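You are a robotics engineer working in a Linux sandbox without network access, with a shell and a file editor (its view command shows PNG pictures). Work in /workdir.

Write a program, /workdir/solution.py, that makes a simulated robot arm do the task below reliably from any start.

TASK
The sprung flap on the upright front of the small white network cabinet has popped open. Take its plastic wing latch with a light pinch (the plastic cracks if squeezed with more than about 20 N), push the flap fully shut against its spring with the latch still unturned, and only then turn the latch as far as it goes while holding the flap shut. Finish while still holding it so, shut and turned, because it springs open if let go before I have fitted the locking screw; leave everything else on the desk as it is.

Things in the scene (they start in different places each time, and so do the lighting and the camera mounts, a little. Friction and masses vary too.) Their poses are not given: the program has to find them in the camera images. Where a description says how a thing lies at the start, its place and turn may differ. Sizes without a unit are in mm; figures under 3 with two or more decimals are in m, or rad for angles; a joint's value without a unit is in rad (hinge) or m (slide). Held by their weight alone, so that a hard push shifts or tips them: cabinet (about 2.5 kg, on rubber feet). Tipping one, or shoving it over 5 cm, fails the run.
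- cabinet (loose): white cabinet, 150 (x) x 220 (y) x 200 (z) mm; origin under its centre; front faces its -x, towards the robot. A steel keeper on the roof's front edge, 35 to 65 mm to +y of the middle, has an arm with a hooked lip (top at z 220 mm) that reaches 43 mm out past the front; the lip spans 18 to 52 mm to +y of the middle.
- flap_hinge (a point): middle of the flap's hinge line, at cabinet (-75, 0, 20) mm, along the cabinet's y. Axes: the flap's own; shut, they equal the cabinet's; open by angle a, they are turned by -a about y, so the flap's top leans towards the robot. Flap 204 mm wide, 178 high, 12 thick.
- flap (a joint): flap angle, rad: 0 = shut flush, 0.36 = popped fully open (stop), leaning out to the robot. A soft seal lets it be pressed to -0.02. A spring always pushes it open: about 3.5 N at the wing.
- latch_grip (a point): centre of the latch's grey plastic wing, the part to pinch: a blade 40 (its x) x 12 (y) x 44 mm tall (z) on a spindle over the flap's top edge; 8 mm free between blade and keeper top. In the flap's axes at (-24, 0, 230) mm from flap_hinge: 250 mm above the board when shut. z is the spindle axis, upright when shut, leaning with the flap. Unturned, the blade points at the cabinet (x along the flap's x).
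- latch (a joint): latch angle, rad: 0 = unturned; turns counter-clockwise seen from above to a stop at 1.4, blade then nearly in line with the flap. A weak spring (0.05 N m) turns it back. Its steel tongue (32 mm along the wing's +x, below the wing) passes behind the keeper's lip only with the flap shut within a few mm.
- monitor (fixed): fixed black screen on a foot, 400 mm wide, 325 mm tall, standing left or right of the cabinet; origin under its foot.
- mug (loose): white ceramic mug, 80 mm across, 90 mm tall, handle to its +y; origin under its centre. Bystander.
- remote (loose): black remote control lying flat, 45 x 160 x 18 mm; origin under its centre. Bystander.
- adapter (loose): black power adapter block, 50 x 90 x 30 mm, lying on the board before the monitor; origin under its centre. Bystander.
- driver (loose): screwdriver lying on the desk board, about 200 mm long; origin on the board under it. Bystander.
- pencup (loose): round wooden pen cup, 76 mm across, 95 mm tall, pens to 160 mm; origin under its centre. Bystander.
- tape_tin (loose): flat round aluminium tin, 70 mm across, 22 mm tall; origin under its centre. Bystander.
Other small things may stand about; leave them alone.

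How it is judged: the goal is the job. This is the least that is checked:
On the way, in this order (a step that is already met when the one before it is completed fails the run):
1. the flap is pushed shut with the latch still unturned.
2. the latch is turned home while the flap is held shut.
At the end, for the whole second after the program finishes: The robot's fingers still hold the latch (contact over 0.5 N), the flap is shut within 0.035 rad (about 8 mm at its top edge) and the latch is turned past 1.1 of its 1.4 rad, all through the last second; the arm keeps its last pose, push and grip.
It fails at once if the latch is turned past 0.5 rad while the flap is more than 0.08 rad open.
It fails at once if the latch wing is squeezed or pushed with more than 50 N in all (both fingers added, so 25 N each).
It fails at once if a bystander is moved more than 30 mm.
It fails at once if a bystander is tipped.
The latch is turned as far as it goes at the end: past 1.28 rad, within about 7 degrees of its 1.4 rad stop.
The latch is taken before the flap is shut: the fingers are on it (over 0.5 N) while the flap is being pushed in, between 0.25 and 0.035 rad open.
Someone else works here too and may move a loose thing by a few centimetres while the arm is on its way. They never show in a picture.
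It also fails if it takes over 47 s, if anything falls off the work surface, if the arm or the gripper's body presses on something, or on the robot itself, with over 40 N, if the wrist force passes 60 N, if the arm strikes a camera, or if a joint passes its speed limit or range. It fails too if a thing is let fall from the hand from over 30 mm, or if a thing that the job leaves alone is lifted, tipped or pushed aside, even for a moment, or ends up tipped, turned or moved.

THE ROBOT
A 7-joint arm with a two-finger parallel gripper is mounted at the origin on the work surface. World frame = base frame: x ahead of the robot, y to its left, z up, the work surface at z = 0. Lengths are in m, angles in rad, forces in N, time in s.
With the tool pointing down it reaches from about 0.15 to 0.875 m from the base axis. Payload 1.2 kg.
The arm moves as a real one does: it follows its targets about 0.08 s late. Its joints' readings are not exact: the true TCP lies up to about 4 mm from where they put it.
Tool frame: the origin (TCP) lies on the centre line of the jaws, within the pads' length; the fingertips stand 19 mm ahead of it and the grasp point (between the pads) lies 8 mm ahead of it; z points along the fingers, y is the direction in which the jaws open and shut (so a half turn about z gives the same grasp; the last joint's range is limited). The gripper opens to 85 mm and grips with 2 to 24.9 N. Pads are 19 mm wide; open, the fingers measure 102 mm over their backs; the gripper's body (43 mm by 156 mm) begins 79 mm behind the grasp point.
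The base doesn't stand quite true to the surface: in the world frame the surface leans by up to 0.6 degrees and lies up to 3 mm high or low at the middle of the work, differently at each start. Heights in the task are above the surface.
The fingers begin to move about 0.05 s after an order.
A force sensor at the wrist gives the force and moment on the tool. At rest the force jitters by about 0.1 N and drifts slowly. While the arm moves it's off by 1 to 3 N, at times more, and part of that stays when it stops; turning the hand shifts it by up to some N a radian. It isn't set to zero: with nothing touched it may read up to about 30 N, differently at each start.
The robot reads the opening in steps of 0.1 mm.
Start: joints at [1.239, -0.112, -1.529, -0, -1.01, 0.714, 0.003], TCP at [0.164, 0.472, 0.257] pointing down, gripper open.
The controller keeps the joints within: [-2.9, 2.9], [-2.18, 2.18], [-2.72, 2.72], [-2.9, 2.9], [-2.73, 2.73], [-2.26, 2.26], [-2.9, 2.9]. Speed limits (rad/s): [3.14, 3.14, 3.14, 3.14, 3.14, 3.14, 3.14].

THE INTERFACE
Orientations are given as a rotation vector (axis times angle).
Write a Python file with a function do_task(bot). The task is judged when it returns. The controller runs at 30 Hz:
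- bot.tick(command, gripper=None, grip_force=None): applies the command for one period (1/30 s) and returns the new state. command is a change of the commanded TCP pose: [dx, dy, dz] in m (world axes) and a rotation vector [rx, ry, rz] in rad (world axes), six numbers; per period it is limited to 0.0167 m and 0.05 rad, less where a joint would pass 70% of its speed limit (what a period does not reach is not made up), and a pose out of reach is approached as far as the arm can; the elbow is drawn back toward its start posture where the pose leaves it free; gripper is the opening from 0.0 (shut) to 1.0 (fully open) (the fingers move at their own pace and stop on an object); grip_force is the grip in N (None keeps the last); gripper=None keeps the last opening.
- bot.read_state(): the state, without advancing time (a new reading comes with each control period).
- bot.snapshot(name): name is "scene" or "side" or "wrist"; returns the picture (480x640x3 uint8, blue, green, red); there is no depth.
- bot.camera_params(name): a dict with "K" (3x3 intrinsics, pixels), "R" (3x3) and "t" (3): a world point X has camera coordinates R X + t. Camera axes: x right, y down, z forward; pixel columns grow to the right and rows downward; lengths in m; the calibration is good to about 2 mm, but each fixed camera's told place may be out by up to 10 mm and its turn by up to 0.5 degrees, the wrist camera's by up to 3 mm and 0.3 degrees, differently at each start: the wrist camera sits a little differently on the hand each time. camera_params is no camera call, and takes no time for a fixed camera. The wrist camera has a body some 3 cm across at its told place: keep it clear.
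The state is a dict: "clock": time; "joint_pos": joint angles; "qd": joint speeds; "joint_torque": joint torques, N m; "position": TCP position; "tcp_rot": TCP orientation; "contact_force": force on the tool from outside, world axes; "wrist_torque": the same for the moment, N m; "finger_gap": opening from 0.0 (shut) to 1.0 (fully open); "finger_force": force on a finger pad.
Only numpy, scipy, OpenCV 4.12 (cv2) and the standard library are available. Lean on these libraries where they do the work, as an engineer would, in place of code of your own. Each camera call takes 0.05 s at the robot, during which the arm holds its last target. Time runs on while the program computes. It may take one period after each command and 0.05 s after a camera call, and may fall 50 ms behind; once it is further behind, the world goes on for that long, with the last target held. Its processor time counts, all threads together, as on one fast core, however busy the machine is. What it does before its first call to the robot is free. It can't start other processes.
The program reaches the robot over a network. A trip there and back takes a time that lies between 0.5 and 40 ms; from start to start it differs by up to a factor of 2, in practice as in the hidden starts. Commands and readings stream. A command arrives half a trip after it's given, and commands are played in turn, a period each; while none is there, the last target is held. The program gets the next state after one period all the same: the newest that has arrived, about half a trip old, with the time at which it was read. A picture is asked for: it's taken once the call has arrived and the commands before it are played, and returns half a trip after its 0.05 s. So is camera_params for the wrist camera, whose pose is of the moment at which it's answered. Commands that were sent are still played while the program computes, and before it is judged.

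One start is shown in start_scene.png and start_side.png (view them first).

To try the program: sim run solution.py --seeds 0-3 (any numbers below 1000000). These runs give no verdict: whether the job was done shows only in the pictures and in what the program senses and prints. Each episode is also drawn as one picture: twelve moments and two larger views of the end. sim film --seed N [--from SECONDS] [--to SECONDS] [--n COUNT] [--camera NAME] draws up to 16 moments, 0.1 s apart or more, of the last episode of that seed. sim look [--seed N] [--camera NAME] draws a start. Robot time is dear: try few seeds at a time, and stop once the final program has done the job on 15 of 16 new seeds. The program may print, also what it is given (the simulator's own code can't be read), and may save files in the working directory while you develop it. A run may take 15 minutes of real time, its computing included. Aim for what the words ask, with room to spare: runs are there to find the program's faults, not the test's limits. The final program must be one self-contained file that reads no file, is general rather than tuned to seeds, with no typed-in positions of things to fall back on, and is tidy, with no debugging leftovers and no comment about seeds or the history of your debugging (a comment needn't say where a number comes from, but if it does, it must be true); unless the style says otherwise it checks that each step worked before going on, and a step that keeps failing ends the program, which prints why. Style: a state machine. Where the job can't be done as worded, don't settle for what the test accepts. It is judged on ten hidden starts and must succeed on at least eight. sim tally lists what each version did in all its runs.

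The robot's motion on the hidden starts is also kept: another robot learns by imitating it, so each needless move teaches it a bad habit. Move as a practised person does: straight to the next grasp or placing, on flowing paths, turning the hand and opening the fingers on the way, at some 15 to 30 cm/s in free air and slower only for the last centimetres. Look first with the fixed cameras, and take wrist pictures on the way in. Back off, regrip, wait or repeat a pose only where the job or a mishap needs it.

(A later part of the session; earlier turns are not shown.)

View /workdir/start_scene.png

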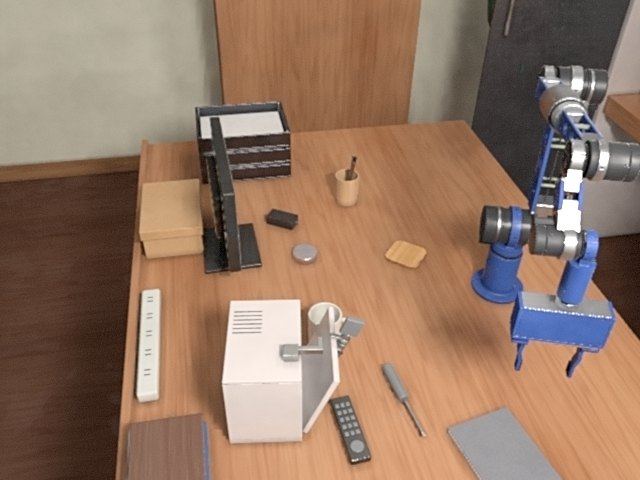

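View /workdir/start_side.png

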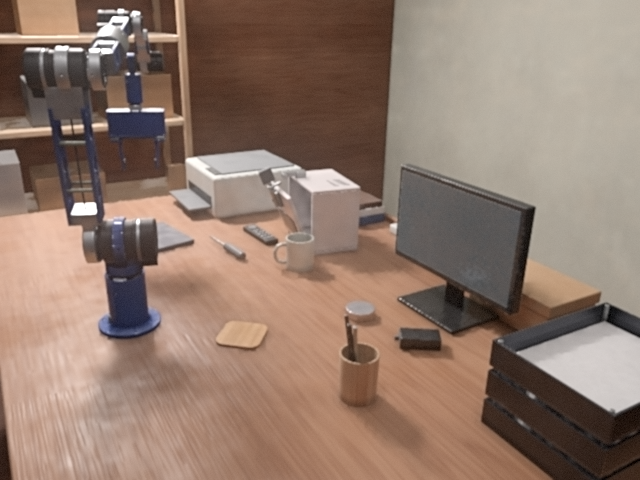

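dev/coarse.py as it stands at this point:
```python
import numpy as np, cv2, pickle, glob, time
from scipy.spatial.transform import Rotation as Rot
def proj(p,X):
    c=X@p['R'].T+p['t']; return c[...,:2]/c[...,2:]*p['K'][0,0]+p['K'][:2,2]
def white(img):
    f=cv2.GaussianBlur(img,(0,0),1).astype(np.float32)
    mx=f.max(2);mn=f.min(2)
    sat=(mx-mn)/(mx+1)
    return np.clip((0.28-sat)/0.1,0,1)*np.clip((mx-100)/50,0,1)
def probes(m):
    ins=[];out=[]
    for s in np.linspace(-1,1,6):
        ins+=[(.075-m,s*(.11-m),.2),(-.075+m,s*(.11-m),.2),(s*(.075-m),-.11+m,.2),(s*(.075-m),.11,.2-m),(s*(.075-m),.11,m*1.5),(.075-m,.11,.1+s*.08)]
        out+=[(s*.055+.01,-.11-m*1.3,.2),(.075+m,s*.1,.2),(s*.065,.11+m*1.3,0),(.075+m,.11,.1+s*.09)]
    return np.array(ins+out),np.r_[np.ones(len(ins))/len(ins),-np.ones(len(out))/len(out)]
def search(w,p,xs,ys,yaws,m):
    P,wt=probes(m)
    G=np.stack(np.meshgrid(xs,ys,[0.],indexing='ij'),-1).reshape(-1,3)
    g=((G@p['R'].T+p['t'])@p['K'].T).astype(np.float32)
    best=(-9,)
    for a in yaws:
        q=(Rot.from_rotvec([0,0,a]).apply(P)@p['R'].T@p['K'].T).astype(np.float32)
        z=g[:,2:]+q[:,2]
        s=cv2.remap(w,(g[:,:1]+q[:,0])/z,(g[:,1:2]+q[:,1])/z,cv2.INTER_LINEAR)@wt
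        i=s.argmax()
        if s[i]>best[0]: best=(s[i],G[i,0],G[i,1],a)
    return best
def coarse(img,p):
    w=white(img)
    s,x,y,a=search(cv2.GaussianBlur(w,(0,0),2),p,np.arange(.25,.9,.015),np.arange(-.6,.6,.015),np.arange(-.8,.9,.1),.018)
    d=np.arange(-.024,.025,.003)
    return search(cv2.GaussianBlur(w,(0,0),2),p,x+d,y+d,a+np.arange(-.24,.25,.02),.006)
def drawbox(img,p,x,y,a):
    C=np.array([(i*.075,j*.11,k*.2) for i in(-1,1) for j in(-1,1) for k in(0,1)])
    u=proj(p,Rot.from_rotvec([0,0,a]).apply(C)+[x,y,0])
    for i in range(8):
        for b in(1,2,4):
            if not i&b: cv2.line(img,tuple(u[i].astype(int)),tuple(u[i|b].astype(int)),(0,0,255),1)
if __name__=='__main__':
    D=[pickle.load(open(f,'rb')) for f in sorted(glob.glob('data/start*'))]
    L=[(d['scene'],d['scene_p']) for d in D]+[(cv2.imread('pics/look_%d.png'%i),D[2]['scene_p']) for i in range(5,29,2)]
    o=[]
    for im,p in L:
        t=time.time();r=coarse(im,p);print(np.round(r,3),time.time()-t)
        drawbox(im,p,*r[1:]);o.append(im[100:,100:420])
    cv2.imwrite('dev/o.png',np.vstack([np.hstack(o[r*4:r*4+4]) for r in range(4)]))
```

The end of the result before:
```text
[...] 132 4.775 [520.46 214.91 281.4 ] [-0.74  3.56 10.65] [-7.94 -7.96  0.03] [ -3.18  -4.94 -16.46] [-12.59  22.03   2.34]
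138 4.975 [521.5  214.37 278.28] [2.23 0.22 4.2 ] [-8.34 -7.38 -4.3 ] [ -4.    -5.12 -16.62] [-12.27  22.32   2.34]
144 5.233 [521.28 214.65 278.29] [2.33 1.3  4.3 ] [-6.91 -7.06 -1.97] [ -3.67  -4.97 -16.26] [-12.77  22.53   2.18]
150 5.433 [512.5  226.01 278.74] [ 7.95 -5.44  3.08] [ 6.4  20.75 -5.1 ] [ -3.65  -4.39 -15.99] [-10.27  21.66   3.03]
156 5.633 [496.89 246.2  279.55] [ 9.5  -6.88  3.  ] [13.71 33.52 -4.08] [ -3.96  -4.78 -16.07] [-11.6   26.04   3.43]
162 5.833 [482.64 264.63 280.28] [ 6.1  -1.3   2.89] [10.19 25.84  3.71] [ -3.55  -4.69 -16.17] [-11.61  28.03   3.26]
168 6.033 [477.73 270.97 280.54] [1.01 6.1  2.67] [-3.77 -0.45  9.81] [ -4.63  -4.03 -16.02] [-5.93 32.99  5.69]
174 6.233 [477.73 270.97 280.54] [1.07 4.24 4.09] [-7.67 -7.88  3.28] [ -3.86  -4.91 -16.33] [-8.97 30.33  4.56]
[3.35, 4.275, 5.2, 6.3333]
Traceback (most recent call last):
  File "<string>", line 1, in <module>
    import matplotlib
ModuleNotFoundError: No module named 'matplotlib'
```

```bash
cd /workdir; cat > dev/p1_vision.py <<'E'
"""Shut the cabinet's sprung flap by its wing latch, turn the latch home and hold it there.

A state machine: LOOK -> REACH -> PINCH -> SHUT -> TURN -> HOLD. Each state checks its own
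result; a failed check leads to RETREAT and a new try, or ends the program with the reason.
Lengths are in m, angles in rad, forces in N.
"""
from collections import deque
from dataclasses import dataclass, replace

import cv2
import numpy as np
from scipy.interpolate import BPoly, interp1d
from scipy.optimize import least_squares
from scipy.spatial.transform import Rotation

cv2.setNumThreads(1)

# The cabinet, in its own axes.
HALF_DEPTH, HALF_WIDTH, HEIGHT = 0.075, 0.110, 0.200
HINGE = np.array([-0.075, 0.0, 0.020])
# The flap and its latch, in the flap's axes.
FLAP_HALF_WIDTH, FLAP_HEIGHT, FLAP_THICKNESS = 0.102, 0.178, 0.012
WING = np.array([-0.024, 0.0, 0.230])
WING_THICKNESS = 0.012
FLAP_OPEN = 0.36
LATCH_STOP = 1.4
# The hand, in the tool's axes.
FULL_GAP = 0.085
GRASP_AHEAD = 0.008
TIP_AHEAD, TIP_HALF_WIDTH = 0.019, 0.0096
PAD_FRONT, PAD_BACK, PAD_HALF_WIDTH = 0.0185, -0.0084, 0.0086


class StepFailed(Exception):
    """A step did not give the result that the next one needs."""


def turn(x=0.0, y=0.0, z=0.0):
    return Rotation.from_rotvec([x, y, z])


def ease(u):
    """Minimum-jerk blend from 0 to 1."""
    u = np.clip(u, 0.0, 1.0)
    return u ** 3 * (10 - 15 * u + 6 * u * u)


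def limited(vector, length):
    return vector * min(1.0, length / max(np.linalg.norm(vector), 1e-12))


# ---------------------------------------------------------------- geometry

@dataclass
class Camera:
    K: np.ndarray
    R: np.ndarray
    t: np.ndarray

    def seeing(self, rotation, origin):
        """This camera, for points given in a frame that has the given pose."""
        return Camera(self.K, self.R @ rotation.as_matrix(), self.R @ origin + self.t)

    def carried_by(self, rotation, position):
        """This hand-frame camera in the world, with the hand at the given pose."""
        return self.seeing(rotation.inv(), -rotation.inv().apply(position))

    def rays(self, points):
        return (points @ self.R.T + self.t) @ self.K.T

    def pixels(self, points):
        rays = self.rays(points)
        return rays[:, :2] / rays[:, 2:]


@dataclass
class Cabinet:
    origin: np.ndarray
    rotation: Rotation

    @classmethod
    def from_vector(cls, v):
        """From x, y, z, the lean about the world's x and y, and the yaw."""
        return cls(np.array(v[:3]), turn(v[3], v[4]) * turn(z=v[5]))

    def flap_axes(self, flap):
        return self.rotation * turn(y=-flap)

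    def hand_pose(self, flap, latch=0.0, standoff=0.0):
        """The TCP pose that holds the wing from above its spindle, camera over the cabinet."""
        axes = self.flap_axes(flap)
        position = (self.origin + self.rotation.apply(HINGE)
                    + axes.apply(WING + [0, 0, GRASP_AHEAD + standoff]))
        return position, axes * turn(z=latch) * turn(y=np.pi)


class Outline:
    """Sample points on straight edges. In a picture, each edge is brighter on its left."""

    def __init__(self, edges):
        """edges: (start, end, number of samples)."""
        self.points = np.vstack([np.linspace(a, b, 2 * n + 1)[1::2] for a, b, n in edges])
        self.along = np.vstack([np.tile(np.subtract(b, a), (n, 1)) for a, b, n in edges])

    def seen_by(self, camera):
        """Pixel positions, and unit normals towards the bright side."""
        pixels = camera.pixels(self.points)
        along = camera.pixels(self.points + 0.01 * self.along) - pixels
        along /= np.linalg.norm(along, axis=1, keepdims=True)
        return pixels, np.c_[along[:, 1], -along[:, 0]]


def on_open_flap(x, y, z):
    return HINGE + turn(y=-FLAP_OPEN).apply([x, y, z])


def both_sides(edges):
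    """The edges and their mirror images in y."""
    flip = np.array([1, -1, 1])
    return edges + [(flip * b, flip * a, n) for a, b, n in edges]


def cabinet_from_its_left():
    """The cabinet's silhouette for the scene camera, which looks down on it from +y."""
    d, w, h = HALF_DEPTH, HALF_WIDTH, HEIGHT
    return Outline([
        ((-d, -w, h), (d, -w, h), 10),
        ((d, -w, h), (d, w, h), 12),
        ((d, w, h), (d, w, 0), 8),
        ((d, w, 0), (-d, w, 0), 8),
        ((-d, w, h), (-d, -w, h), 6),
        (on_open_flap(-FLAP_THICKNESS, FLAP_HALF_WIDTH, 0),
         on_open_flap(-FLAP_THICKNESS, FLAP_HALF_WIDTH, FLAP_HEIGHT), 6),
        (on_open_flap(-FLAP_THICKNESS, FLAP_HALF_WIDTH, FLAP_HEIGHT),
         on_open_flap(-FLAP_THICKNESS, -FLAP_HALF_WIDTH, FLAP_HEIGHT), 6),
    ])


def cabinet_from_above():
    """The edges of roof, walls and open flap for the wrist camera, clear of keeper and latch."""
    d, w, h = HALF_DEPTH, HALF_WIDTH, HEIGHT
    fw, fh, ft = FLAP_HALF_WIDTH, FLAP_HEIGHT, FLAP_THICKNESS
    return Outline([((-d, 0.02, h), (-d, -0.1, h), 5), ((-d, 0.1, h), (-d, 0.07, h), 2)] + both_sides([
        ((-d + 0.06, w, h), (-d, w, h), 10),
        ((-d, w, h - 0.01), (-d, w, 0.09), 5),
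        (on_open_flap(0, fw, 0.08), on_open_flap(0, fw, fh), 6),
        (on_open_flap(-0.001, fw, fh), on_open_flap(0.001 - ft, fw, fh), 5),
        (on_open_flap(-ft, fw, fh), on_open_flap(-ft, 0.025, fh), 12),
        (on_open_flap(-0.0005, 0.025, fh), on_open_flap(-0.0005, fw, fh), 5),
    ]))


def open_fingers():
    """The dark pads and fingertips against the desk, for the wrist camera."""
    y, w = FULL_GAP / 2, PAD_HALF_WIDTH
    return Outline(both_sides([
        ((-TIP_HALF_WIDTH, y + 0.0075, TIP_AHEAD), (-TIP_HALF_WIDTH, y + 0.0045, TIP_AHEAD), 5),
        ((-w, y + 0.0022, PAD_FRONT), (-w, y + 0.0008, PAD_FRONT), 3),
        ((-w, y, PAD_FRONT), (w, y, PAD_FRONT), 12),
        ((w, y, PAD_FRONT), (w, y, PAD_BACK), 8),
        ((w, y + 0.0008, PAD_BACK), (w, y + 0.0027, PAD_BACK), 4),
    ]))


# ---------------------------------------------------------------- vision
# The searches are generators that pause every few milliseconds, so that they can run
# between the control periods of a moving arm.

def finish(job):
    """Run such a generator to its end and return its result."""
    try:
        while True:
            next(job)
    except StopIteration as done:
        return done.value


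def sample(image, u, v):
    return cv2.remap(image, u.astype(np.float32), v.astype(np.float32), cv2.INTER_LINEAR)


def log_channel(picture, channel):
    """Log brightness, in which an edge is as strong in shade as in light."""
    return np.log(picture[:, :, channel].astype(np.float32) + 20)


def edge_field(image, blur):
    """The gradient, with every clear edge scaled to a length near 1."""
    smooth = cv2.GaussianBlur(image, (0, 0), blur)
    gx, gy = (cv2.Sobel(smooth, cv2.CV_32F, *order, scale=blur / 8) for order in ((1, 0), (0, 1)))
    length = cv2.magnitude(gx, gy) + 0.04
    return cv2.merge([gx / length, gy / length])


def grid(centre, reach, step):
    """Points of a level square grid about the centre."""
    steps = np.arange(-reach, reach + step / 2, step)
    return np.stack(np.meshgrid(steps, steps, [0.0]), -1).reshape(-1, 3) + centre


def sample_at_places(image, camera, points, places):
    """The image at the points, once for each place that they are shifted to."""
    rays = camera.rays(places).astype(np.float32)
    offsets = (points @ camera.R.T @ camera.K.T).astype(np.float32)
    depth = rays[:, 2:] + offsets[:, 2]
    return sample(image, (rays[:, :1] + offsets[:, 0]) / depth, (rays[:, 1:2] + offsets[:, 1]) / depth)


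def scan(field, camera, outline, places, yaws):
    """The place and yaw at which the outline agrees best with the edge field, and its score."""
    best = (-np.inf, None, None)
    for yaw in yaws:
        rotation = turn(z=yaw)
        _, normals = outline.seen_by(camera.seeing(rotation, places.mean(axis=0)))
        found = sample_at_places(field, camera, rotation.apply(outline.points), places)
        scores = found.reshape(len(places), -1) @ normals.ravel() / len(normals)
        if scores.max() > best[0]:
            best = (scores.max(), places[scores.argmax()], yaw)
        yield
    return best


def nearest_edges(image, pixels, normals, reach):
    """The strongest rise in brightness along each normal, and whether it is a real edge."""
    steps = np.arange(-reach - 1, reach + 1.01, 0.25)
    u, v = (pixels[:, k, None] + normals[:, k, None] * steps for k in (0, 1))
    profile = sample(image, u, v)
    rise = profile[:, 8:] - profile[:, :-8]
    rows, columns = image.shape
    in_view = ((u >= 0) & (u < columns - 1) & (v >= 0) & (v < rows - 1)).all(axis=1)
    edges = pixels + normals * steps[4:-4][rise.argmax(axis=1), None]
    return edges, in_view & (rise.max(axis=1) > 0.025)


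def fit_outline(image, outline, camera_for, guess, prior, spread, reaches):
    """Fit the parameters of camera_for to the image's edges, held loosely to a prior.

    Returns them and the share of the outline that then lies on an edge.
    """
    image = cv2.GaussianBlur(image, (0, 0), 0.8)
    for reach in reaches:
        pixels, normals = outline.seen_by(camera_for(guess))
        edges, real = nearest_edges(image, pixels, normals, reach)

        def misfit(v):
            off = np.sum((camera_for(v).pixels(outline.points) - edges) * normals, axis=1)
            return np.r_[off[real], (v - prior) / spread]

        fit = least_squares(misfit, guess, loss="soft_l1", f_scale=0.8, x_scale=spread, max_nfev=6)
        guess = fit.x
        yield
    return guess, np.sum(np.abs(fit.fun[:real.sum()]) < 1.5) / len(real)


def find_cabinet(picture, camera):
    """Search the whole desk for the cabinet in the scene camera's picture: a pose vector."""
    colour = cv2.GaussianBlur(picture, (0, 0), 1).astype(np.float32)
    brightest, darkest = cv2.split(colour)[0], cv2.split(colour)[0]
    for channel in cv2.split(colour)[1:]:
        brightest, darkest = np.maximum(brightest, channel), np.minimum(darkest, channel)
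    white = ((darkest > 0.72 * brightest) & (brightest > 110)).astype(np.float32)

    places = grid([0.6, 0.0, 0.0], 0.6, 0.012)
    places = places[np.abs(places[:, 0] - 0.6) < 0.35]
    roof = grid([0.0, 0.0, HEIGHT], 0.045, 0.03)
    places = places[sample_at_places(white, camera, roof, places).mean(axis=1) > 0.7]
    if not len(places):
        raise StepFailed("no white roof in the scene picture")

    blue, outline = log_channel(picture, 0), cabinet_from_its_left()
    _, place, yaw = finish(scan(edge_field(blue, 3), camera, outline, places, np.arange(-0.9, 0.91, 0.075)))
    score, place, yaw = finish(scan(edge_field(blue, 1.5), camera, outline, grid(place, 0.018, 0.003),
                                    yaw + np.arange(-0.12, 0.121, 0.02)))
    if score < 0.3:
        raise StepFailed(f"nothing in the scene picture has the cabinet's outline (score {score:.2f})")
    return np.r_[place, 0.0, 0.0, yaw]


def calibrate_on_fingers(picture, mount):
    """Correct the wrist camera's told mount so that it puts the open fingers where they show."""
    red, outline = log_channel(picture, 2), open_fingers()
    _, shift, _ = yield from scan(edge_field(red, 2), mount, outline, grid(np.zeros(3), 0.008, 0.0005), [0.0])

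    def camera_for(v):
        return mount.seeing(turn(z=v[3]), v[:3])

    v, support = yield from fit_outline(red, outline, camera_for, np.r_[shift, 0.0], np.zeros(4),
                                        np.array([0.004, 0.004, 0.002, 0.002]), (5, 3))
    return camera_for(v) if support > 0.5 else None


def locate_cabinet(picture, camera, guess):
    """The cabinet's pose vector from a wrist picture, even if it was moved; None if not seen."""
    blue, outline = log_channel(picture, 0), cabinet_from_above()
    field = edge_field(blue, 4)
    yield
    # The search turns the cabinet about its flap, since that is the part in view.
    to_flap = on_open_flap(0, 0, FLAP_HEIGHT) * [1, 1, 0]
    outline.points -= to_flap
    centre = guess[:3] + turn(z=guess[5]).apply(to_flap)
    _, centre, yaw = yield from scan(field, camera, outline, grid(centre, 0.072, 0.004),
                                     guess[5] + np.arange(-0.28, 0.281, 0.04))
    outline.points += to_flap

    def camera_for(v):
        cabinet = Cabinet.from_vector(v)
        return camera.seeing(cabinet.rotation, cabinet.origin)

    start = np.r_[centre - turn(z=yaw).apply(to_flap), 0.0, 0.0, yaw]
    pose, support = yield from fit_outline(blue, outline, camera_for, start, start,
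                                           np.array([0.05, 0.05, 0.01, 0.002, 0.002, 0.1]), (12, 6, 3, 3))
    return pose, support
E
for s in $(seq 100 147); do sim look --seed $s; done | tail -1
cat > dev/t4.py <<'E'
import sys;sys.path.insert(0,'dev')
from p1_vision import *
import pickle,glob,time
from coarse import drawbox
np.set_printoptions(suppress=True,linewidth=170,precision=4)
D=[pickle.load(open(f,'rb')) for f in sorted(glob.glob('data/start*'))]
L=[(d['scene'],d['scene_p']) for d in D]+[(cv2.imread('pics/look_%d.png'%i),D[2]['scene_p']) for i in list(range(5,29,2))+list(range(29,77))]
o=[];A=[]
for im,p in L:
    t=time.time()
    try: r=find_cabinet(im,Camera(**p));drawbox(im,p,r[0],r[1],r[5]);A.append(r)
    except StepFailed as e: print(e)
    o.append(cv2.resize(im[100:,100:420],None,fx=.7,fy=.7,interpolation=cv2.INTER_AREA))
print(time.time()-t,np.min(A,0),np.max(A,0))
cv2.imwrite('dev/o.png',np.vstack([np.hstack(o[r*8:r*8+8]) for r in range(8)]))
for f in sorted(glob.glob('data/fly*')):
    d=pickle.load(open(f,'rb'));s=d['state']
    m=Camera(**d['wrist_p']).seeing(Rotation.from_rotvec(s['tcp_rot']),s['position'])
    t=time.time();m2=finish(calibrate_on_fingers(d['wrist'],m));print(-m2.R.T@m2.t+m.R.T@m.t,time.time()-t)
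    g=find_cabinet(d['scene'],Camera(**d['scene_p']));print(g)
    for im,p,s in d['shots']:
        t=time.time();v,sup=finish(locate_cabinet(im,m2.carried_by(Rotation.from_rotvec(s['tcp_rot']),s['position']),g))
        print(v,round(sup,2),Cabinet.from_vector(v).hand_pose(.36)[0],time.time()-t)
E
python3 dev/t4.py
```

View /workdir/dev/o.png

```text
picture: /workdir/pics/look_76.png
0.025972366333007812 [ 0.507 -0.339  0.     0.     0.    -1.02 ] [0.711 0.363 0.    0.    0.    0.335]
[ 0.0007 -0.0006 -0.0015] 0.02809000015258789
[ 0.588 -0.381  0.     0.     0.    -0.225]
[ 0.584  -0.3695 -0.0071  0.      0.0003 -0.2231] 0.92 [ 0.4073 -0.3294  0.2272] 0.03402590751647949
[ 0.5818 -0.3693 -0.0082  0.0011  0.0089 -0.222 ] 0.91 [ 0.407  -0.3296  0.2277] 0.035532236099243164
[ 0.5833 -0.3681 -0.0016  0.     -0.     -0.2229] 0.46 [ 0.4065 -0.328   0.2326] 0.03612494468688965
[ 0.5848 -0.3693 -0.0068  0.0007  0.002  -0.2224] 0.75 [ 0.4085 -0.3295  0.2279] 0.0357820987701416
[-0.0039 -0.0007 -0.0009] 0.007836341857910156
[ 0.699  0.123  0.     0.     0.    -0.465]
[ 0.7023  0.1063 -0.0024  0.0001  0.0017 -0.4684] 0.82 [0.5409 0.1881 0.2322] 0.034526824951171875
[ 0.7024  0.1073 -0.0022  0.0009  0.0006 -0.4686] 0.78 [0.5408 0.189  0.2323] 0.03595924377441406
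[ 0.7023  0.1067 -0.0023  0.001   0.0003 -0.4686] 0.72 [0.5406 0.1883 0.2321] 0.038840532302856445
[ 0.7026  0.1046 -0.0006 -0.0005  0.0012 -0.4727] 0.7 [0.5415 0.1873 0.2338] 0.03743720054626465
```

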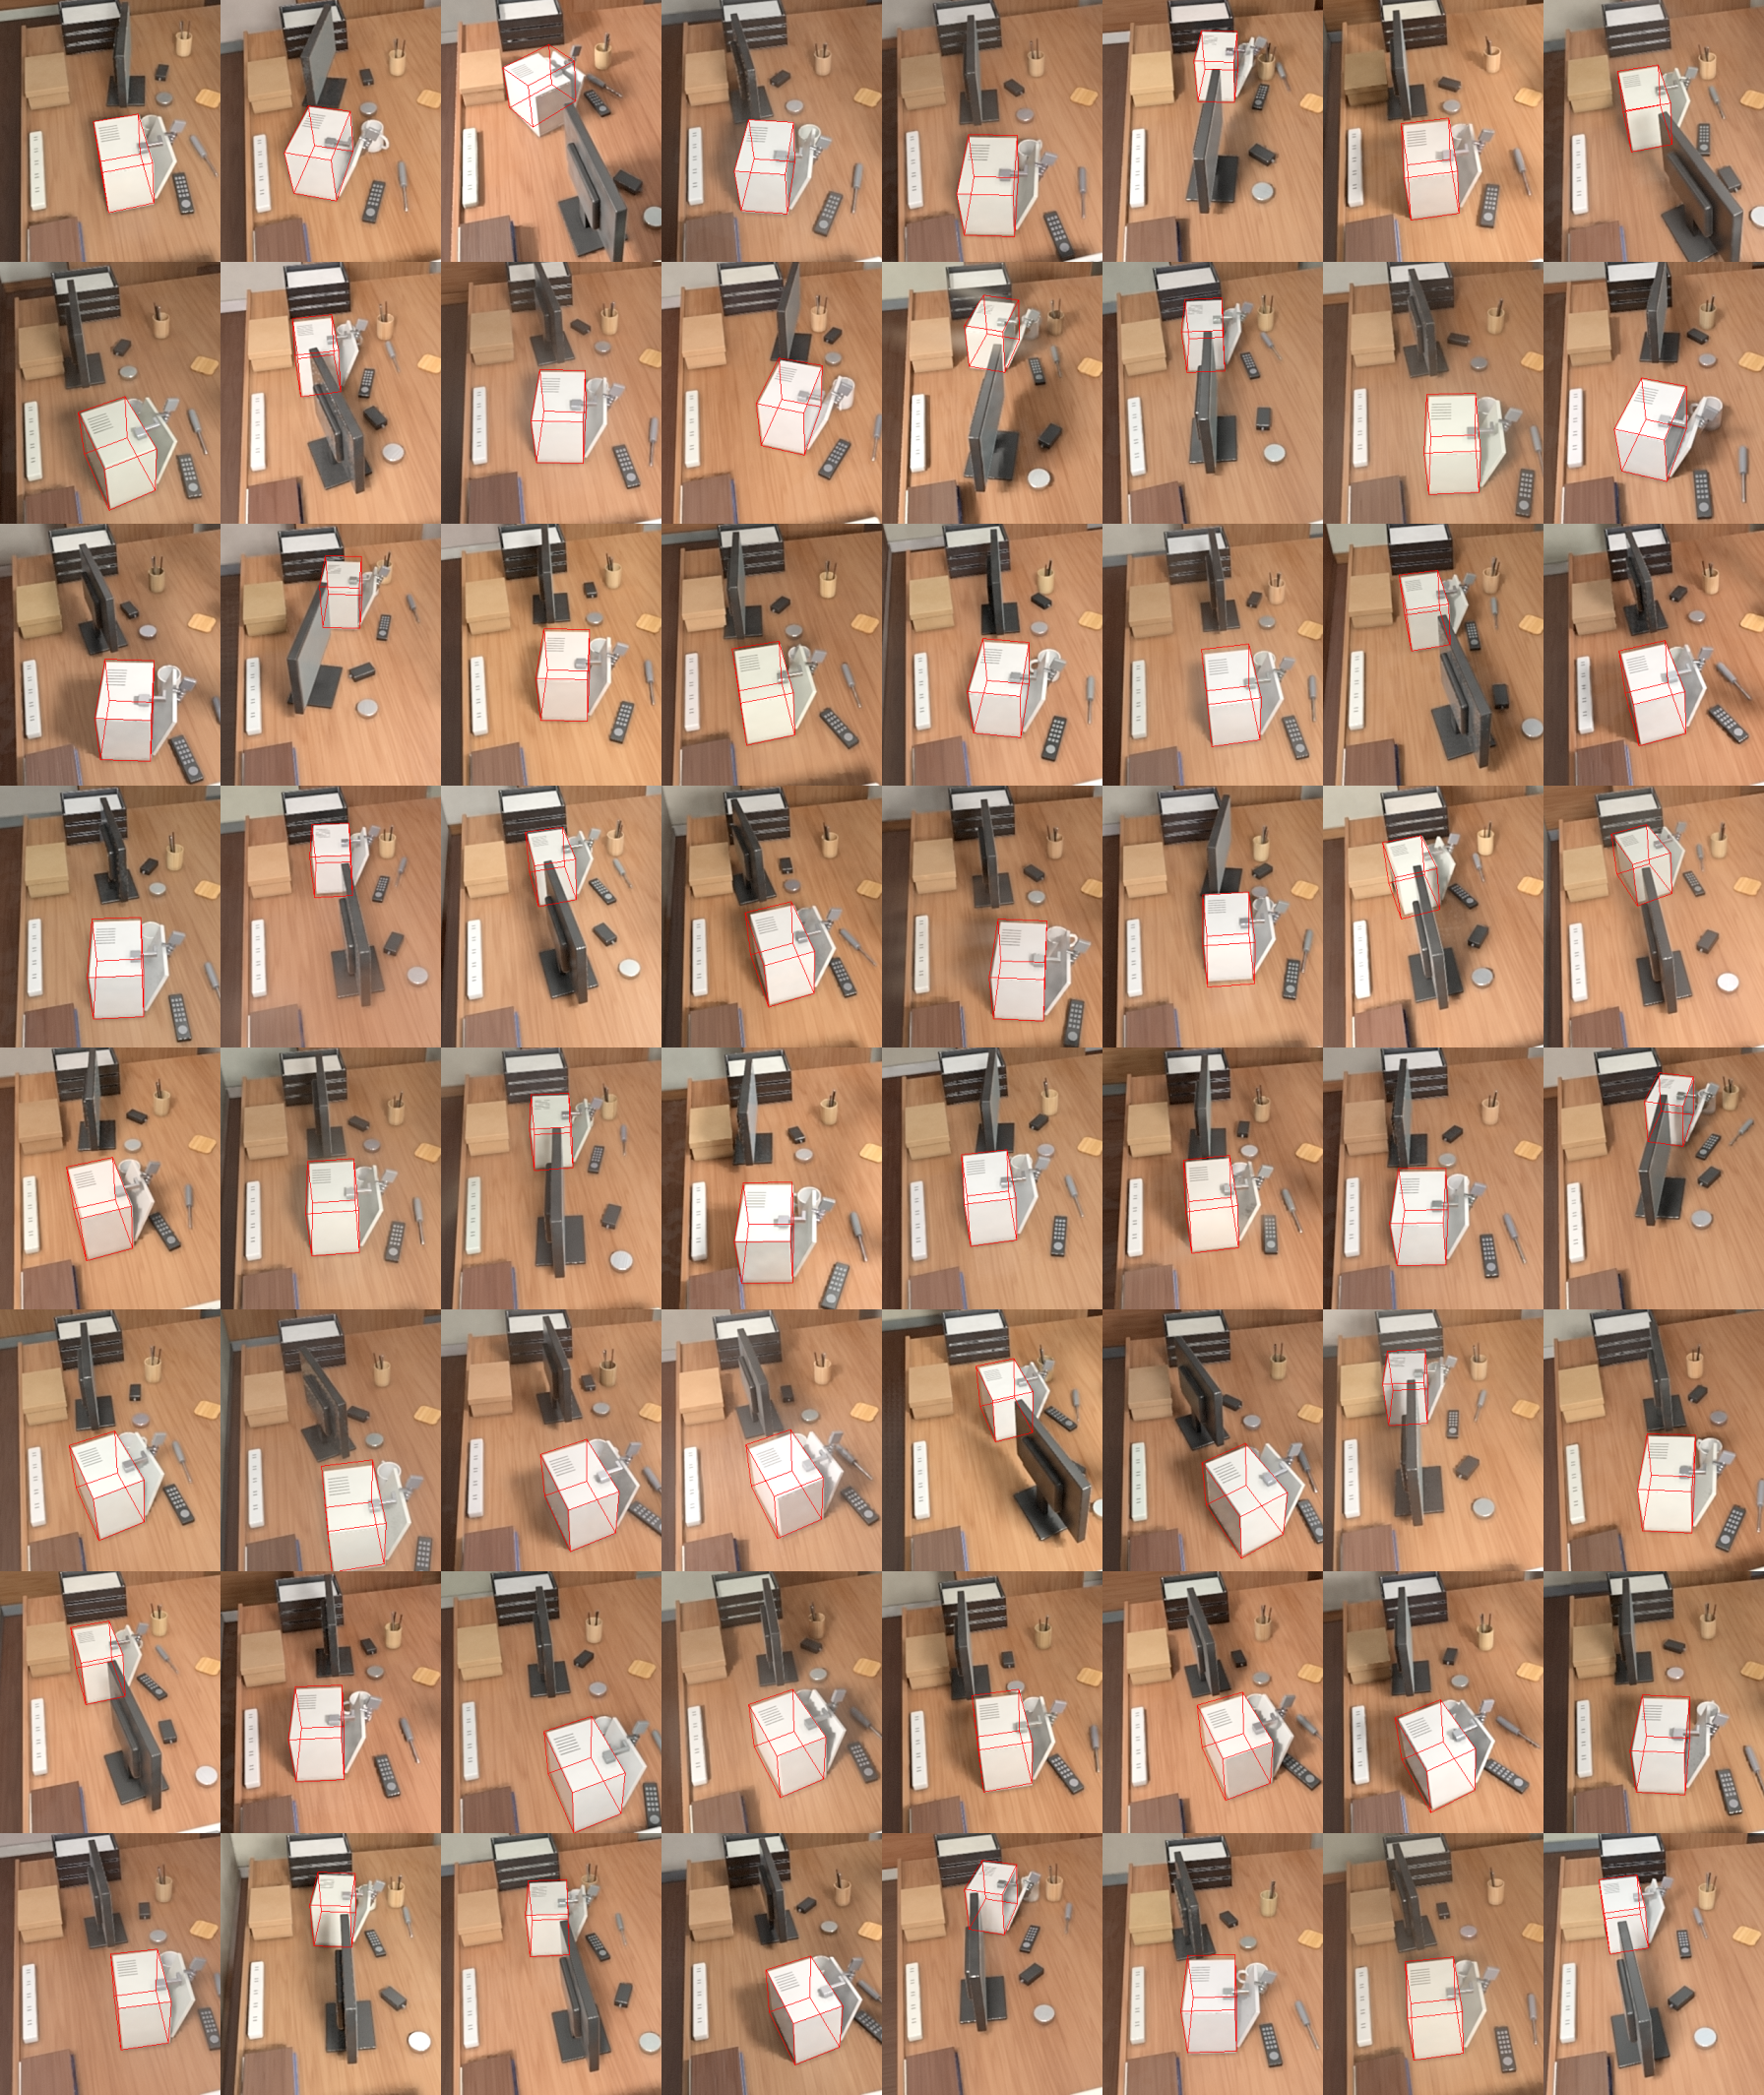

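```bash
cd /workdir; cat > dev/t5.py <<'E'
import sys;sys.path.insert(0,'dev')
from p1_vision import *
import pickle,glob,time
d=[pickle.load(open(f,'rb')) for f in sorted(glob.glob('data/start*'))][2]
im=d['scene'];cam=Camera(**d['scene_p']);blue=log_channel(im,0);o=cabinet_from_its_left()
for y in np.arange(-1,1,.1):
    for b in (3,1.5): print(round(y,2),b,finish(scan(edge_field(blue,b),cam,o,grid([.65,-.15,0],.1,.004),[y]))[:2],end=' ')
    print()
cv2.imwrite('dev/o.png',cv2.resize(np.hstack([im[120:330,160:360],cv2.cvtColor(im[120:330,160:360,0],cv2.COLOR_GRAY2BGR)]),None,fx=4,fy=4,interpolation=cv2.INTER_CUBIC))
E
python3 dev/t5.py
```

View /workdir/dev/o.png

```text
-1.0 3 (np.float64(0.6174054574580593), array([ 0.642, -0.21 ,  0.   ])) -1.0 1.5 (np.float64(0.4902632531841139), array([ 0.638, -0.206,  0.   ])) 
-0.9 3 (np.float64(0.549643583421936), array([ 0.642, -0.214,  0.   ])) -0.9 1.5 (np.float64(0.38703289696006477), array([ 0.638, -0.218,  0.   ])) 
-0.8 3 (np.float64(0.5027294638652456), array([ 0.638, -0.214,  0.   ])) -0.8 1.5 (np.float64(0.33965435465829), array([ 0.634, -0.222,  0.   ])) 
-0.7 3 (np.float64(0.46751899140218), array([ 0.642, -0.214,  0.   ])) -0.7 1.5 (np.float64(0.3018200809526764), array([ 0.642, -0.202,  0.   ])) 
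-0.6 3 (np.float64(0.43040950466251365), array([ 0.646, -0.214,  0.   ])) -0.6 1.5 (np.float64(0.2758367442172653), array([ 0.646, -0.23 ,  0.   ])) 
-0.5 3 (np.float64(0.4202215971883061), array([ 0.654, -0.214,  0.   ])) -0.5 1.5 (np.float64(0.2600669937061921), array([ 0.65, -0.23,  0.  ])) 
-0.4 3 (np.float64(0.4157807972688606), array([ 0.658, -0.21 ,  0.   ])) -0.4 1.5 (np.float64(0.27374218479217116), array([ 0.654, -0.206,  0.   ])) 
-0.3 3 (np.float64(0.4208186001153084), array([ 0.666, -0.198,  0.   ])) -0.3 1.5 (np.float64(0.30426107072472186), array([ 0.666, -0.206,  0.   ])) 
-0.2 3 (np.float64(0.4187597929823032), array([ 0.63 , -0.186,  0.   ])) -0.2 1.5 (np.float64(0.29822394165170213), array([ 0.622, -0.202,  0.   ])) 
-0.1 3 (np.float64(0.42174691877110254), array([ 0.686, -0.206,  0.   ])) -0.1 1.5 (np.float64(0.3252558451677836), array([ 0.686, -0.21 ,  0.   ])) 
-0.0 3 (np.float64(0.4356032514571463), array([ 0.686, -0.198,  0.   ])) -0.0 1.5 (np.float64(0.38095575744552435), array([ 0.69 , -0.206,  0.   ])) 
0.1 3 (np.float64(0.3811577610214658), array([ 0.686, -0.206,  0.   ])) 0.1 1.5 (np.float64(0.293320868723766), array([ 0.694, -0.21 ,  0.   ])) 
0.2 3 (np.float64(0.3716049175129976), array([ 0.658, -0.162,  0.   ])) 0.2 1.5 (np.float64(0.27515260793827223), array([ 0.658, -0.158,  0.   ])) 
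0.3 3 (np.float64(0.44736556934777777), array([ 0.662, -0.158,  0.   ])) 0.3 1.5 (np.float64(0.35596526162197833), array([ 0.658, -0.158,  0.   ])) 
0.4 3 (np.float64(0.4551348586422858), array([ 0.666, -0.154,  0.   ])) 0.4 1.5 (np.float64(0.43609703038929154), array([ 0.662, -0.158,  0.   ])) 
0.5 3 (np.float64(0.363204929649588), array([ 0.714, -0.134,  0.   ])) 0.5 1.5 (np.float64(0.324546702487976), array([ 0.654, -0.158,  0.   ])) 
0.6 3 (np.float64(0.3437694431694642), array([ 0.654, -0.162,  0.   ])) 0.6 1.5 (np.float64(0.2971347962695327), array([ 0.654, -0.158,  0.   ])) 
0.7 3 (np.float64(0.3163661286625901), array([ 0.646, -0.174,  0.   ])) 0.7 1.5 (np.float64(0.2515213353663509), array([ 0.642, -0.174,  0.   ])) 
0.8 3 (np.float64(0.32286363551729724), array([ 0.618, -0.198,  0.   ])) 0.8 1.5 (np.float64(0.23649191997873104), array([ 0.638, -0.174,  0.   ])) 
0.9 3 (np.float64(0.34986388401181046), array([ 0.626, -0.186,  0.   ])) 0.9 1.5 (np.float64(0.2381303270914674), array([ 0.618, -0.202,  0.   ]))
```

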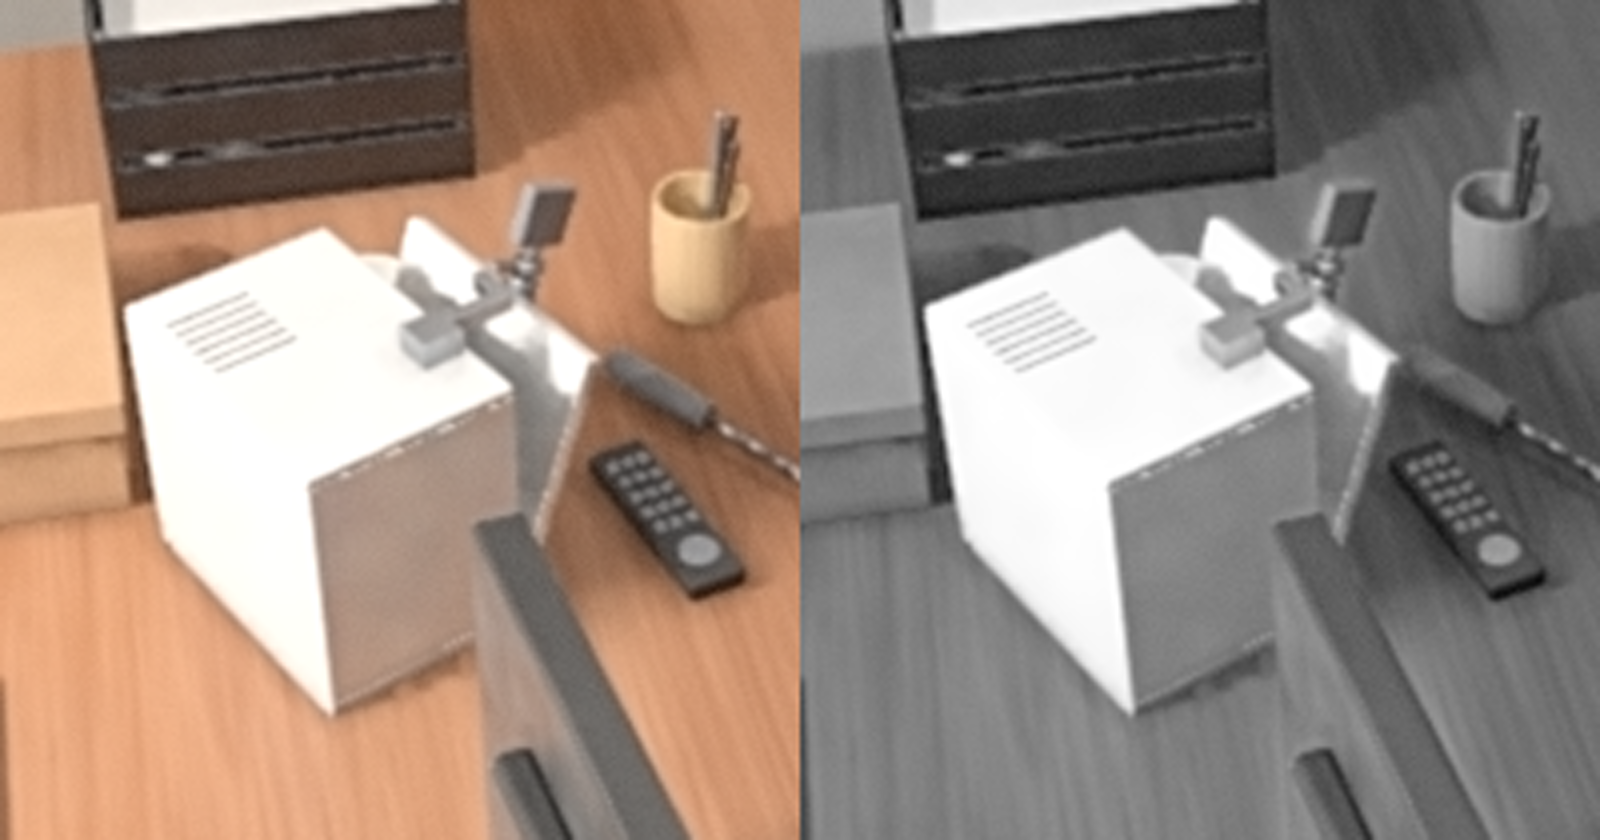

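```bash
cd /workdir; python3 - <<'E'
s=open('dev/p1_vision.py').read()
s=s.replace('''    """The cabinet's silhouette for the scene camera, which looks down on it from +y."""''','''    """The cabinet's edges for the scene camera, which looks down on it from +y.

    They hold the silhouette both with the back wall hidden and with it in view.
    """''')
s=s.replace('''        ((d, -w, h), (d, w, h), 12),
        ((d, w, h), (d, w, 0), 8),
        ((d, w, 0), (-d, w, 0), 8),
''','''        ((d, -w, h), (d, w, h), 10),
        ((d, w, h), (d, w, 0), 7),
        ((d, -w, h), (d, -w, 0), 6),
        ((d, -w, 0), (d, w, 0), 7),
        ((d, w, 0), (-d, w, 0), 8),
        ((d, w, h), (-d, w, h), 5),
''').replace("((-d, w, h), (-d, -w, h), 6)","((-d, w, h), (-d, -w, h), 8)").replace("-FLAP_HALF_WIDTH, FLAP_HEIGHT), 6)","-FLAP_HALF_WIDTH, FLAP_HEIGHT), 10)")
s=s.replace('''        scores = found.reshape(len(places), -1) @ normals.ravel() / len(normals)
''','''        normals = normals.astype(np.float32)
        agreement = found[..., 0] * normals[:, 0] + found[..., 1] * normals[:, 1]
        scores = np.mean(np.maximum(agreement, 0) ** 2, axis=1)
''')
s=s.replace("np.arange(-0.9, 0.91, 0.075)","np.arange(-0.75, 0.76, 0.075)").replace("score < 0.3","score < 0.2")
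a=s.index("        def misfit(v):");b=s.index("        yield\n    return guess")
s=s[:a]+'''        def misfit(v):
            off = np.sum((camera_for(v).pixels(outline.points) - edges) * normals, axis=1)
            return np.r_[off[real], (v - prior) / spread]

        residual, slope = misfit(guess), approx_fprime(guess, misfit, 1e-6) * spread
        fit = least_squares(lambda step: residual + slope @ step, np.zeros(len(guess)),
                            jac=lambda step: slope, loss="soft_l1", f_scale=0.8, ftol=1e-5, max_nfev=60)
        guess = guess + fit.x * spread
'''+s[b:]
s=s.replace("import least_squares","import approx_fprime, least_squares")
s=s.replace('''    brightest, darkest = cv2.split(colour)[0], cv2.split(colour)[0]
    for channel in cv2.split(colour)[1:]:
        brightest, darkest = np.maximum(brightest, channel), np.minimum(darkest, channel)
    white = ((darkest > 0.72 * brightest) & (brightest > 110)).astype(np.float32)
''','''    white = (cv2.inRange(colour, (0, 0, 110), (180, 72, 255)) > 0).astype(np.float32)
''').replace("colour = cv2.GaussianBlur(picture, (0, 0), 1).astype(np.float32)","colour = cv2.cvtColor(cv2.GaussianBlur(picture, (0, 0), 1), cv2.COLOR_BGR2HSV)")
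open('dev/p1_vision.py','w').write(s)
E
python3 dev/t4.py; cat > dev/t6.py <<'E'
import sys;sys.path.insert(0,'dev')
from p1_vision import *
import pickle,glob,time
D=[pickle.load(open(f,'rb')) for f in sorted(glob.glob('data/start*'))]
L=[(d['scene'],d['scene_p']) for d in D]+[(cv2.imread('pics/look_%d.png'%i),D[2]['scene_p']) for i in list(range(5,29,2))+list(range(29,77))]
out=[]
for k,(im,p) in enumerate(L):
    cam=Camera(**p);r=find_cabinet(im,cam);blue=log_channel(im,0);o=cabinet_from_its_left()
    white = (cv2.inRange(cv2.cvtColor(cv2.GaussianBlur(im, (0, 0), 1), cv2.COLOR_BGR2HSV), (0, 0, 110), (180, 72, 255)) > 0).astype(np.float32)
    P=grid([.6,0,0],.6,.012);P=P[abs(P[:,0]-.6)<.35];P=P[sample_at_places(white,cam,grid([0,0,.2],.045,.03),P).mean(1)>.7]
    Y=np.arange(-.75,.76,.075);f=edge_field(blue,3)
    b=finish(scan(f,cam,o,P,Y));far=P[np.linalg.norm(P-r[:3],axis=1)>.04]
    c=finish(scan(f,cam,o,far,Y))[0];e=finish(scan(f,cam,o,P,Y[abs(Y-r[5])>.22]))[0]
    fine=finish(scan(edge_field(blue,1.5),cam,o,r[None,:3],[r[5]]))[0]
    out.append((b[0]/max(c,e),k,b[0],c,e,fine,b[2]-r[5]))
for r in sorted(out)[:12]: print(np.round(r,2))
print(min(o[5] for o in out))
E
python3 dev/t6.py
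```

```text
0.02747941017150879 [ 0.507 -0.336  0.     0.     0.    -0.485] [0.711 0.366 0.    0.    0.    0.415]
[ 0.0007 -0.0006 -0.0015] 0.010305643081665039
[ 0.588 -0.378  0.     0.     0.    -0.225]
[ 0.5831 -0.3692 -0.0076  0.0006  0.0054 -0.2227] 0.92 [ 0.4075 -0.3293  0.2276] 0.0373234748840332
[ 0.5817 -0.3693 -0.0082  0.0011  0.0092 -0.2224] 0.91 [ 0.4071 -0.3296  0.2277] 0.03817296028137207
[ 0.5817 -0.3689 -0.0083  0.0025  0.0104 -0.2212] 0.88 [ 0.4073 -0.3297  0.2279] 0.04006052017211914
[ 0.5847 -0.3693 -0.0067  0.001   0.002  -0.2226] 0.74 [ 0.4084 -0.3295  0.228 ] 0.03630208969116211
[-0.0039 -0.0007 -0.0009] 0.006436824798583984
[ 0.699  0.123  0.     0.     0.    -0.485]
[ 0.7023  0.1063 -0.0024  0.0002  0.0017 -0.4685] 0.81 [0.5409 0.1881 0.2322] 0.03653883934020996
[ 0.7024  0.1073 -0.0022  0.0009  0.0006 -0.4686] 0.76 [0.5408 0.189  0.2323] 0.03746962547302246
[ 0.7023  0.1066 -0.0023  0.0009  0.0003 -0.4685] 0.73 [0.5406 0.1883 0.2321] 0.04108381271362305
[ 0.7026  0.1046 -0.0007 -0.0005  0.0013 -0.4727] 0.72 [0.5415 0.1872 0.2338] 0.041494131088256836
[ 1.13 17.    0.39  0.35  0.31  0.29 -0.04]
[ 1.15 25.    0.54  0.47  0.33  0.4  -0.06]
[ 1.18 30.    0.45  0.38  0.32  0.37  0.04]
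[ 1.21 34.    0.51  0.42  0.3   0.41 -0.06]
[1.24e+00 5.70e+01 4.80e-01 3.50e-01 3.90e-01 3.80e-01 4.00e-02]
[ 1.27 12.    0.43  0.34  0.33  0.33  0.  ]
[ 1.28 60.    0.49  0.33  0.39  0.45  0.  ]
[1.32e+00 4.60e+01 4.50e-01 3.40e-01 3.30e-01 3.80e-01 2.00e-02]
[ 1.32 31.    0.45  0.28  0.34  0.34 -0.04]
[ 1.33 11.    0.44  0.29  0.33  0.35 -0.04]
[1.34 4.   0.42 0.25 0.31 0.34 0.02]
[ 1.35 18.    0.48  0.29  0.35  0.42  0.02]
0.28375775
```

```bash
cd /workdir; python3 - <<'E'
s=open('dev/p1_vision.py').read()
s=s.replace("    return pose, support\n","    return pose if support > 0.5 else None\n").replace("from dataclasses import dataclass, replace","from dataclasses import dataclass")
s=s.replace("from collections import deque\n","import time\nfrom collections import deque\n")
open('dev/p1_vision.py','w').write(s)
E
cat > dev/p2_arm.py <<'E'


class Job:
    """One of the searches, run a little at a time."""

    def __init__(self, steps):
        self.steps, self.done, self.result = steps, False, None

    def advance(self):
        until = time.process_time() + 0.4 * PERIOD
        while not self.done and time.process_time() < until:
            try:
                next(self.steps)
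            except StopIteration as end:
                self.done, self.result = True, end.value


# ---------------------------------------------------------------- motion

PERIOD = 1 / 30
LAG = 0.09
GRIP = 13.0


class Arm:
    """Follows absolute poses, and learns away the sag between its targets and where it is."""

    def __init__(self, bot):
        self.bot = bot
        self.state = bot.read_state()
        self.goal = self.sent = self.pose
        self.sag = np.zeros(6)
        self.goals = deque([(self.clock, *self.goal)], maxlen=12)
        self.wrenches = deque(maxlen=12)

    @property
    def clock(self):
        return self.state["clock"]

    @property
    def pose(self):
        return np.array(self.state["position"]), Rotation.from_rotvec(self.state["tcp_rot"])

    @property
    def gap(self):
        return self.state["finger_gap"] * FULL_GAP

    def wrench(self, periods=2):
        """Force and moment, averaged over the last periods."""
        return np.mean(list(self.wrenches)[-periods:], axis=0)

    def step(self, position, rotation, gap=None, correct=1.0):
        """One period towards the pose. correct scales how fast the sag is learnt."""
        speed = np.linalg.norm(position - self.goal[0]) / PERIOD
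        self.goal = position, rotation
        shift = limited(position + self.sag[:3] - self.sent[0], 0.016)
        spin = limited((turn(*self.sag[3:]) * rotation * self.sent[1].inv()).as_rotvec(), 0.049)
        self.sent = self.sent[0] + shift, turn(*spin) * self.sent[1]
        self.state = self.bot.tick(np.r_[shift, spin], None if gap is None else gap / FULL_GAP, GRIP)
        self.goals.append((self.clock, position, rotation))
        self.wrenches.append(np.r_[self.state["contact_force"], self.state["wrist_torque"]])
        self.sag += correct * 0.09 / (1 + (speed / 0.08) ** 2) * self.tracking_error()

    def tracking_error(self):
        """From the hand's pose to the goal of LAG ago: a shift and a rotation vector."""
        position, rotation = self.pose
        times, positions, rotations = zip(*self.goals)
        errors = np.c_[np.array(positions) - position,
                       (Rotation.concatenate(rotations) * rotation.inv()).as_rotvec()]
        return np.array([np.interp(self.clock - LAG, times, error) for error in errors.T])

    def wrist_picture(self):
        """The picture and the hand's pose at that moment."""
        picture = self.bot.snapshot("wrist")
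        self.state = self.bot.read_state()
        return picture, self.pose


class Approach:
    """A smooth path from the hand to the wing that ends straight down the spindle."""

    STRAIGHT = 0.06
    TURNED_BY = 0.09

    def __init__(self, start, cabinet):
        self.start_rotation = start[1]
        self.end, self.end_rotation = cabinet.hand_pose(FLAP_OPEN)
        up = cabinet.flap_axes(FLAP_OPEN).apply([0, 0, 1])
        gate = self.end + self.STRAIGHT * up
        span = np.linalg.norm(gate - start[0])
        above = gate + min(0.11, 0.5 * span) * up
        early = start[0] + 0.4 * (above - start[0])
        early[2] = above[2]
        curve = BPoly(np.array([start[0], early, above, gate])[:, None], [0, 1])
        points = np.vstack([curve(np.linspace(0, 1, 200)), self.end])
        along = np.r_[0, np.cumsum(np.linalg.norm(np.diff(points, axis=0), axis=1))]
        self.length = along[-1]
        self.position = interp1d(self.length - along, points, axis=0)
        self.spin = (self.end_rotation * start[1].inv()).as_rotvec()
        self.turning = max(self.length - self.TURNED_BY, 0.3 * self.length)
        self.cruise = min(0.28, 0.85 * self.turning / max(np.linalg.norm(self.spin), 0.1))

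    def pose(self, left):
        """The pose with this much of the path left."""
        u = min((self.length - left) / self.turning, 1.0)
        return self.position(left), turn(*(self.spin * u * u * (3 - 2 * u))) * self.start_rotation

    def offset_to(self, cabinet):
        """The shift and rotation vector that bring the path's end to this cabinet's wing."""
        position, rotation = cabinet.hand_pose(FLAP_OPEN)
        return np.r_[position - self.end, (rotation * self.end_rotation.inv()).as_rotvec()]
E
cat > dev/p3_probe.py <<'E'

def do_task(bot):
    arm=Arm(bot)
    pose=find_cabinet(bot.snapshot("scene"),Camera(**bot.camera_params("scene")))
    told=Camera(**bot.camera_params("wrist"))
    picture,(p,R)=arm.wrist_picture()
    mount=finish(calibrate_on_fingers(picture,told.seeing(R,p)))
    path=Approach(arm.goal,Cabinet.from_vector(pose))
    left=path.length;n=0;looks=[.16,.08];job=None;want=np.zeros(6);o1=np.zeros(6);o2=np.zeros(6);gap=FULL_GAP
    def show(tag): print(tag,round(arm.clock,2),None if pose is None else (np.round(pose,4),np.round(Cabinet.from_vector(pose).hand_pose(.36)[0],4)),np.round(arm.sag*1000,1))
    show('scene')
    while left>0:
        n+=1
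        v=min(path.cruise*ease(.15+n/22),np.sqrt(2*.13*left))
        left=max(0,left-v*PERIOD)
        o1+=.25*(want-o1);o2+=.25*(o1-o2)
        p,R=path.pose(left);arm.step(p+o2[:3],turn(*o2[3:])*R,gap)
        if job:
            job.advance()
            if job.done:
                pose=job.result;job=None;show('look %.3f'%left);want=path.offset_to(Cabinet.from_vector(pose))
                if not looks: gap=.04
        elif looks and left<looks[0]:
            looks.pop(0);picture,(p,R)=arm.wrist_picture();job=Job(locate_cabinet(picture,mount.carried_by(R,p),pose))
    for k in range(2):
        for i in range(2 if k==0 else 12): arm.step(*Cabinet.from_vector(pose).hand_pose(.36))
        picture,(p,R)=arm.wrist_picture();pose=finish(locate_cabinet(picture,mount.carried_by(R,p),pose));show('at')
    cab=Cabinet.from_vector(pose)
    for i in range(8): arm.step(*cab.hand_pose(.36))
    zero=arm.wrench(6)
    def rep(tag,a,l=0):
        p,R=arm.pose;ax=cab.flap_axes(a);w=arm.wrench(1)-zero
        e=ax.inv().apply(p-cab.hand_pose(a)[0]);F=ax.inv().apply(w[:3])
        print(tag,'%.2f a%.3f l%.2f'%(arm.clock,a,l),'e',np.round(e*1000,1),'r',np.round((ax.inv()*R*turn(y=np.pi)).as_rotvec(),3),'F',np.round(F,1),'T',np.round(ax.inv().apply(w[3:]),3),'gap %.1f ff %.1f'%(arm.gap*1000,arm.state['finger_force']))
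        return F
    for i in range(24):
        arm.step(*cab.hand_pose(.36),gap=0,correct=0)
        if i%2:rep('close',.36)
    for i in range(50):
        a=.36-.33*ease((i+1)/50);arm.step(*cab.hand_pose(a),correct=0)
        if i%4==0:rep('shut',a)
    F0=rep('',a)
    for i in range(60):
        a-=.0012;arm.step(*cab.hand_pose(a),correct=0);F=rep('creep',a)
        if F[0]<F0[0]-2.2:break
    for i in range(8): arm.step(*cab.hand_pose(a),correct=0)
    rep('rest',a);arm.wrist_picture()
    for i in range(60):
        l=1.3*ease((i+1)/60);arm.step(*cab.hand_pose(a,l),correct=0)
        if i%4==0:rep('turn',a,l)
    for i in range(24):
        l+=.008;arm.step(*cab.hand_pose(a,l),correct=0);rep('stop',a,l)
        if arm.state['finger_force']>19:break
    for i in range(30): arm.step(*cab.hand_pose(a,l),correct=0)
    rep('end',a,l);arm.wrist_picture()
E
cat > dev/wrap.py <<'E'

_task=do_task
def do_task(bot):
    import pickle
    np.set_printoptions(suppress=True,linewidth=200)
    class B:
        log=[];shots=[];params={}
        def tick(s,c,gripper=None,grip_force=None):
            st=bot.tick(c,gripper,grip_force);s.log.append((st,np.array(c),gripper));return st
        def read_state(s): return bot.read_state()
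        def snapshot(s,n):
            a=bot.read_state();im=bot.snapshot(n);s.shots.append((n,im,a,bot.read_state()));return im
        def camera_params(s,n):
            p=s.params[n]=bot.camera_params(n);return p
    b=B()
    try: _task(b)
    finally:
        st=bot.read_state();b.shots.append(('wrist',bot.snapshot('wrist'),st,st))
        key='%04d'%int(abs(b.params['scene']['t'][0])*1e6%10000);print('key',key)
        pickle.dump(dict(log=b.log,shots=b.shots,params=b.params),open('data/run_%s.pkl'%key,'wb'))
E
cat dev/p1_vision.py dev/p2_arm.py dev/p3_probe.py dev/wrap.py > dev/probe.py; sim run dev/probe.py --seeds 1
```

```text
seed 1: stopped at 4.82 s: the program stopped with an error, or used up its computing time (4.82 s)
  peaks (forces smoothed over 0.04 s; joint_speed as a share of its limit): {'wrist_N': 2.1, 'joint_speed': 0.38}
  printed:
    Traceback (most recent call last):
      File "/workdir/dev/probe.py", line 502, in do_task
        try: _task(b)
             ~~~~~^^^
      File "/workdir/dev/probe.py", line 457, in do_task
        for i in range(2 if k==0 else 12): arm.step(*Cabinet.from_vector(pose).hand_pose(.36))
                                                     ~~~~~~~~~~~~~~~~~~~^^^^^^
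      File "/workdir/dev/probe.py", line 85, in from_vector
        return cls(np.array(v[:3]), turn(v[3], v[4]) * turn(z=v[5]))
                            ~^^^^
    TypeError: 'NoneType' object is not subscriptable
    scene 0.12 (array([ 0.657, -0.159,  0.   ,  0.   ,  0.   ,  0.415]), array([ 0.4911, -0.2321,  0.2343])) [0. 0. 0. 0. 0. 0.]
    look 0.131 3.21 (array([ 0.6547, -0.1789, -0.0029,  0.0006,  0.0022,  0.4348]), array([ 0.4908, -0.2554,  0.2317])) [-0.3  0.5 -1.8 -3.   1.   3.7]
    look 0.063 3.7 (array([ 0.6539, -0.1728, -0.0105, -0.0011,  0.0014,  0.4414]), array([ 0.4903, -0.25  ,  0.2241])) [-0.3  0.1 -2.  -3.2  1.6  3.2]
    at 4.77 None [-3.4 -2.1 -4.3 -3.5 10.2  2.8]
    key 5285
seed 1 drawn, picture: /workdir/pics/film_7_1.png
1 run
```

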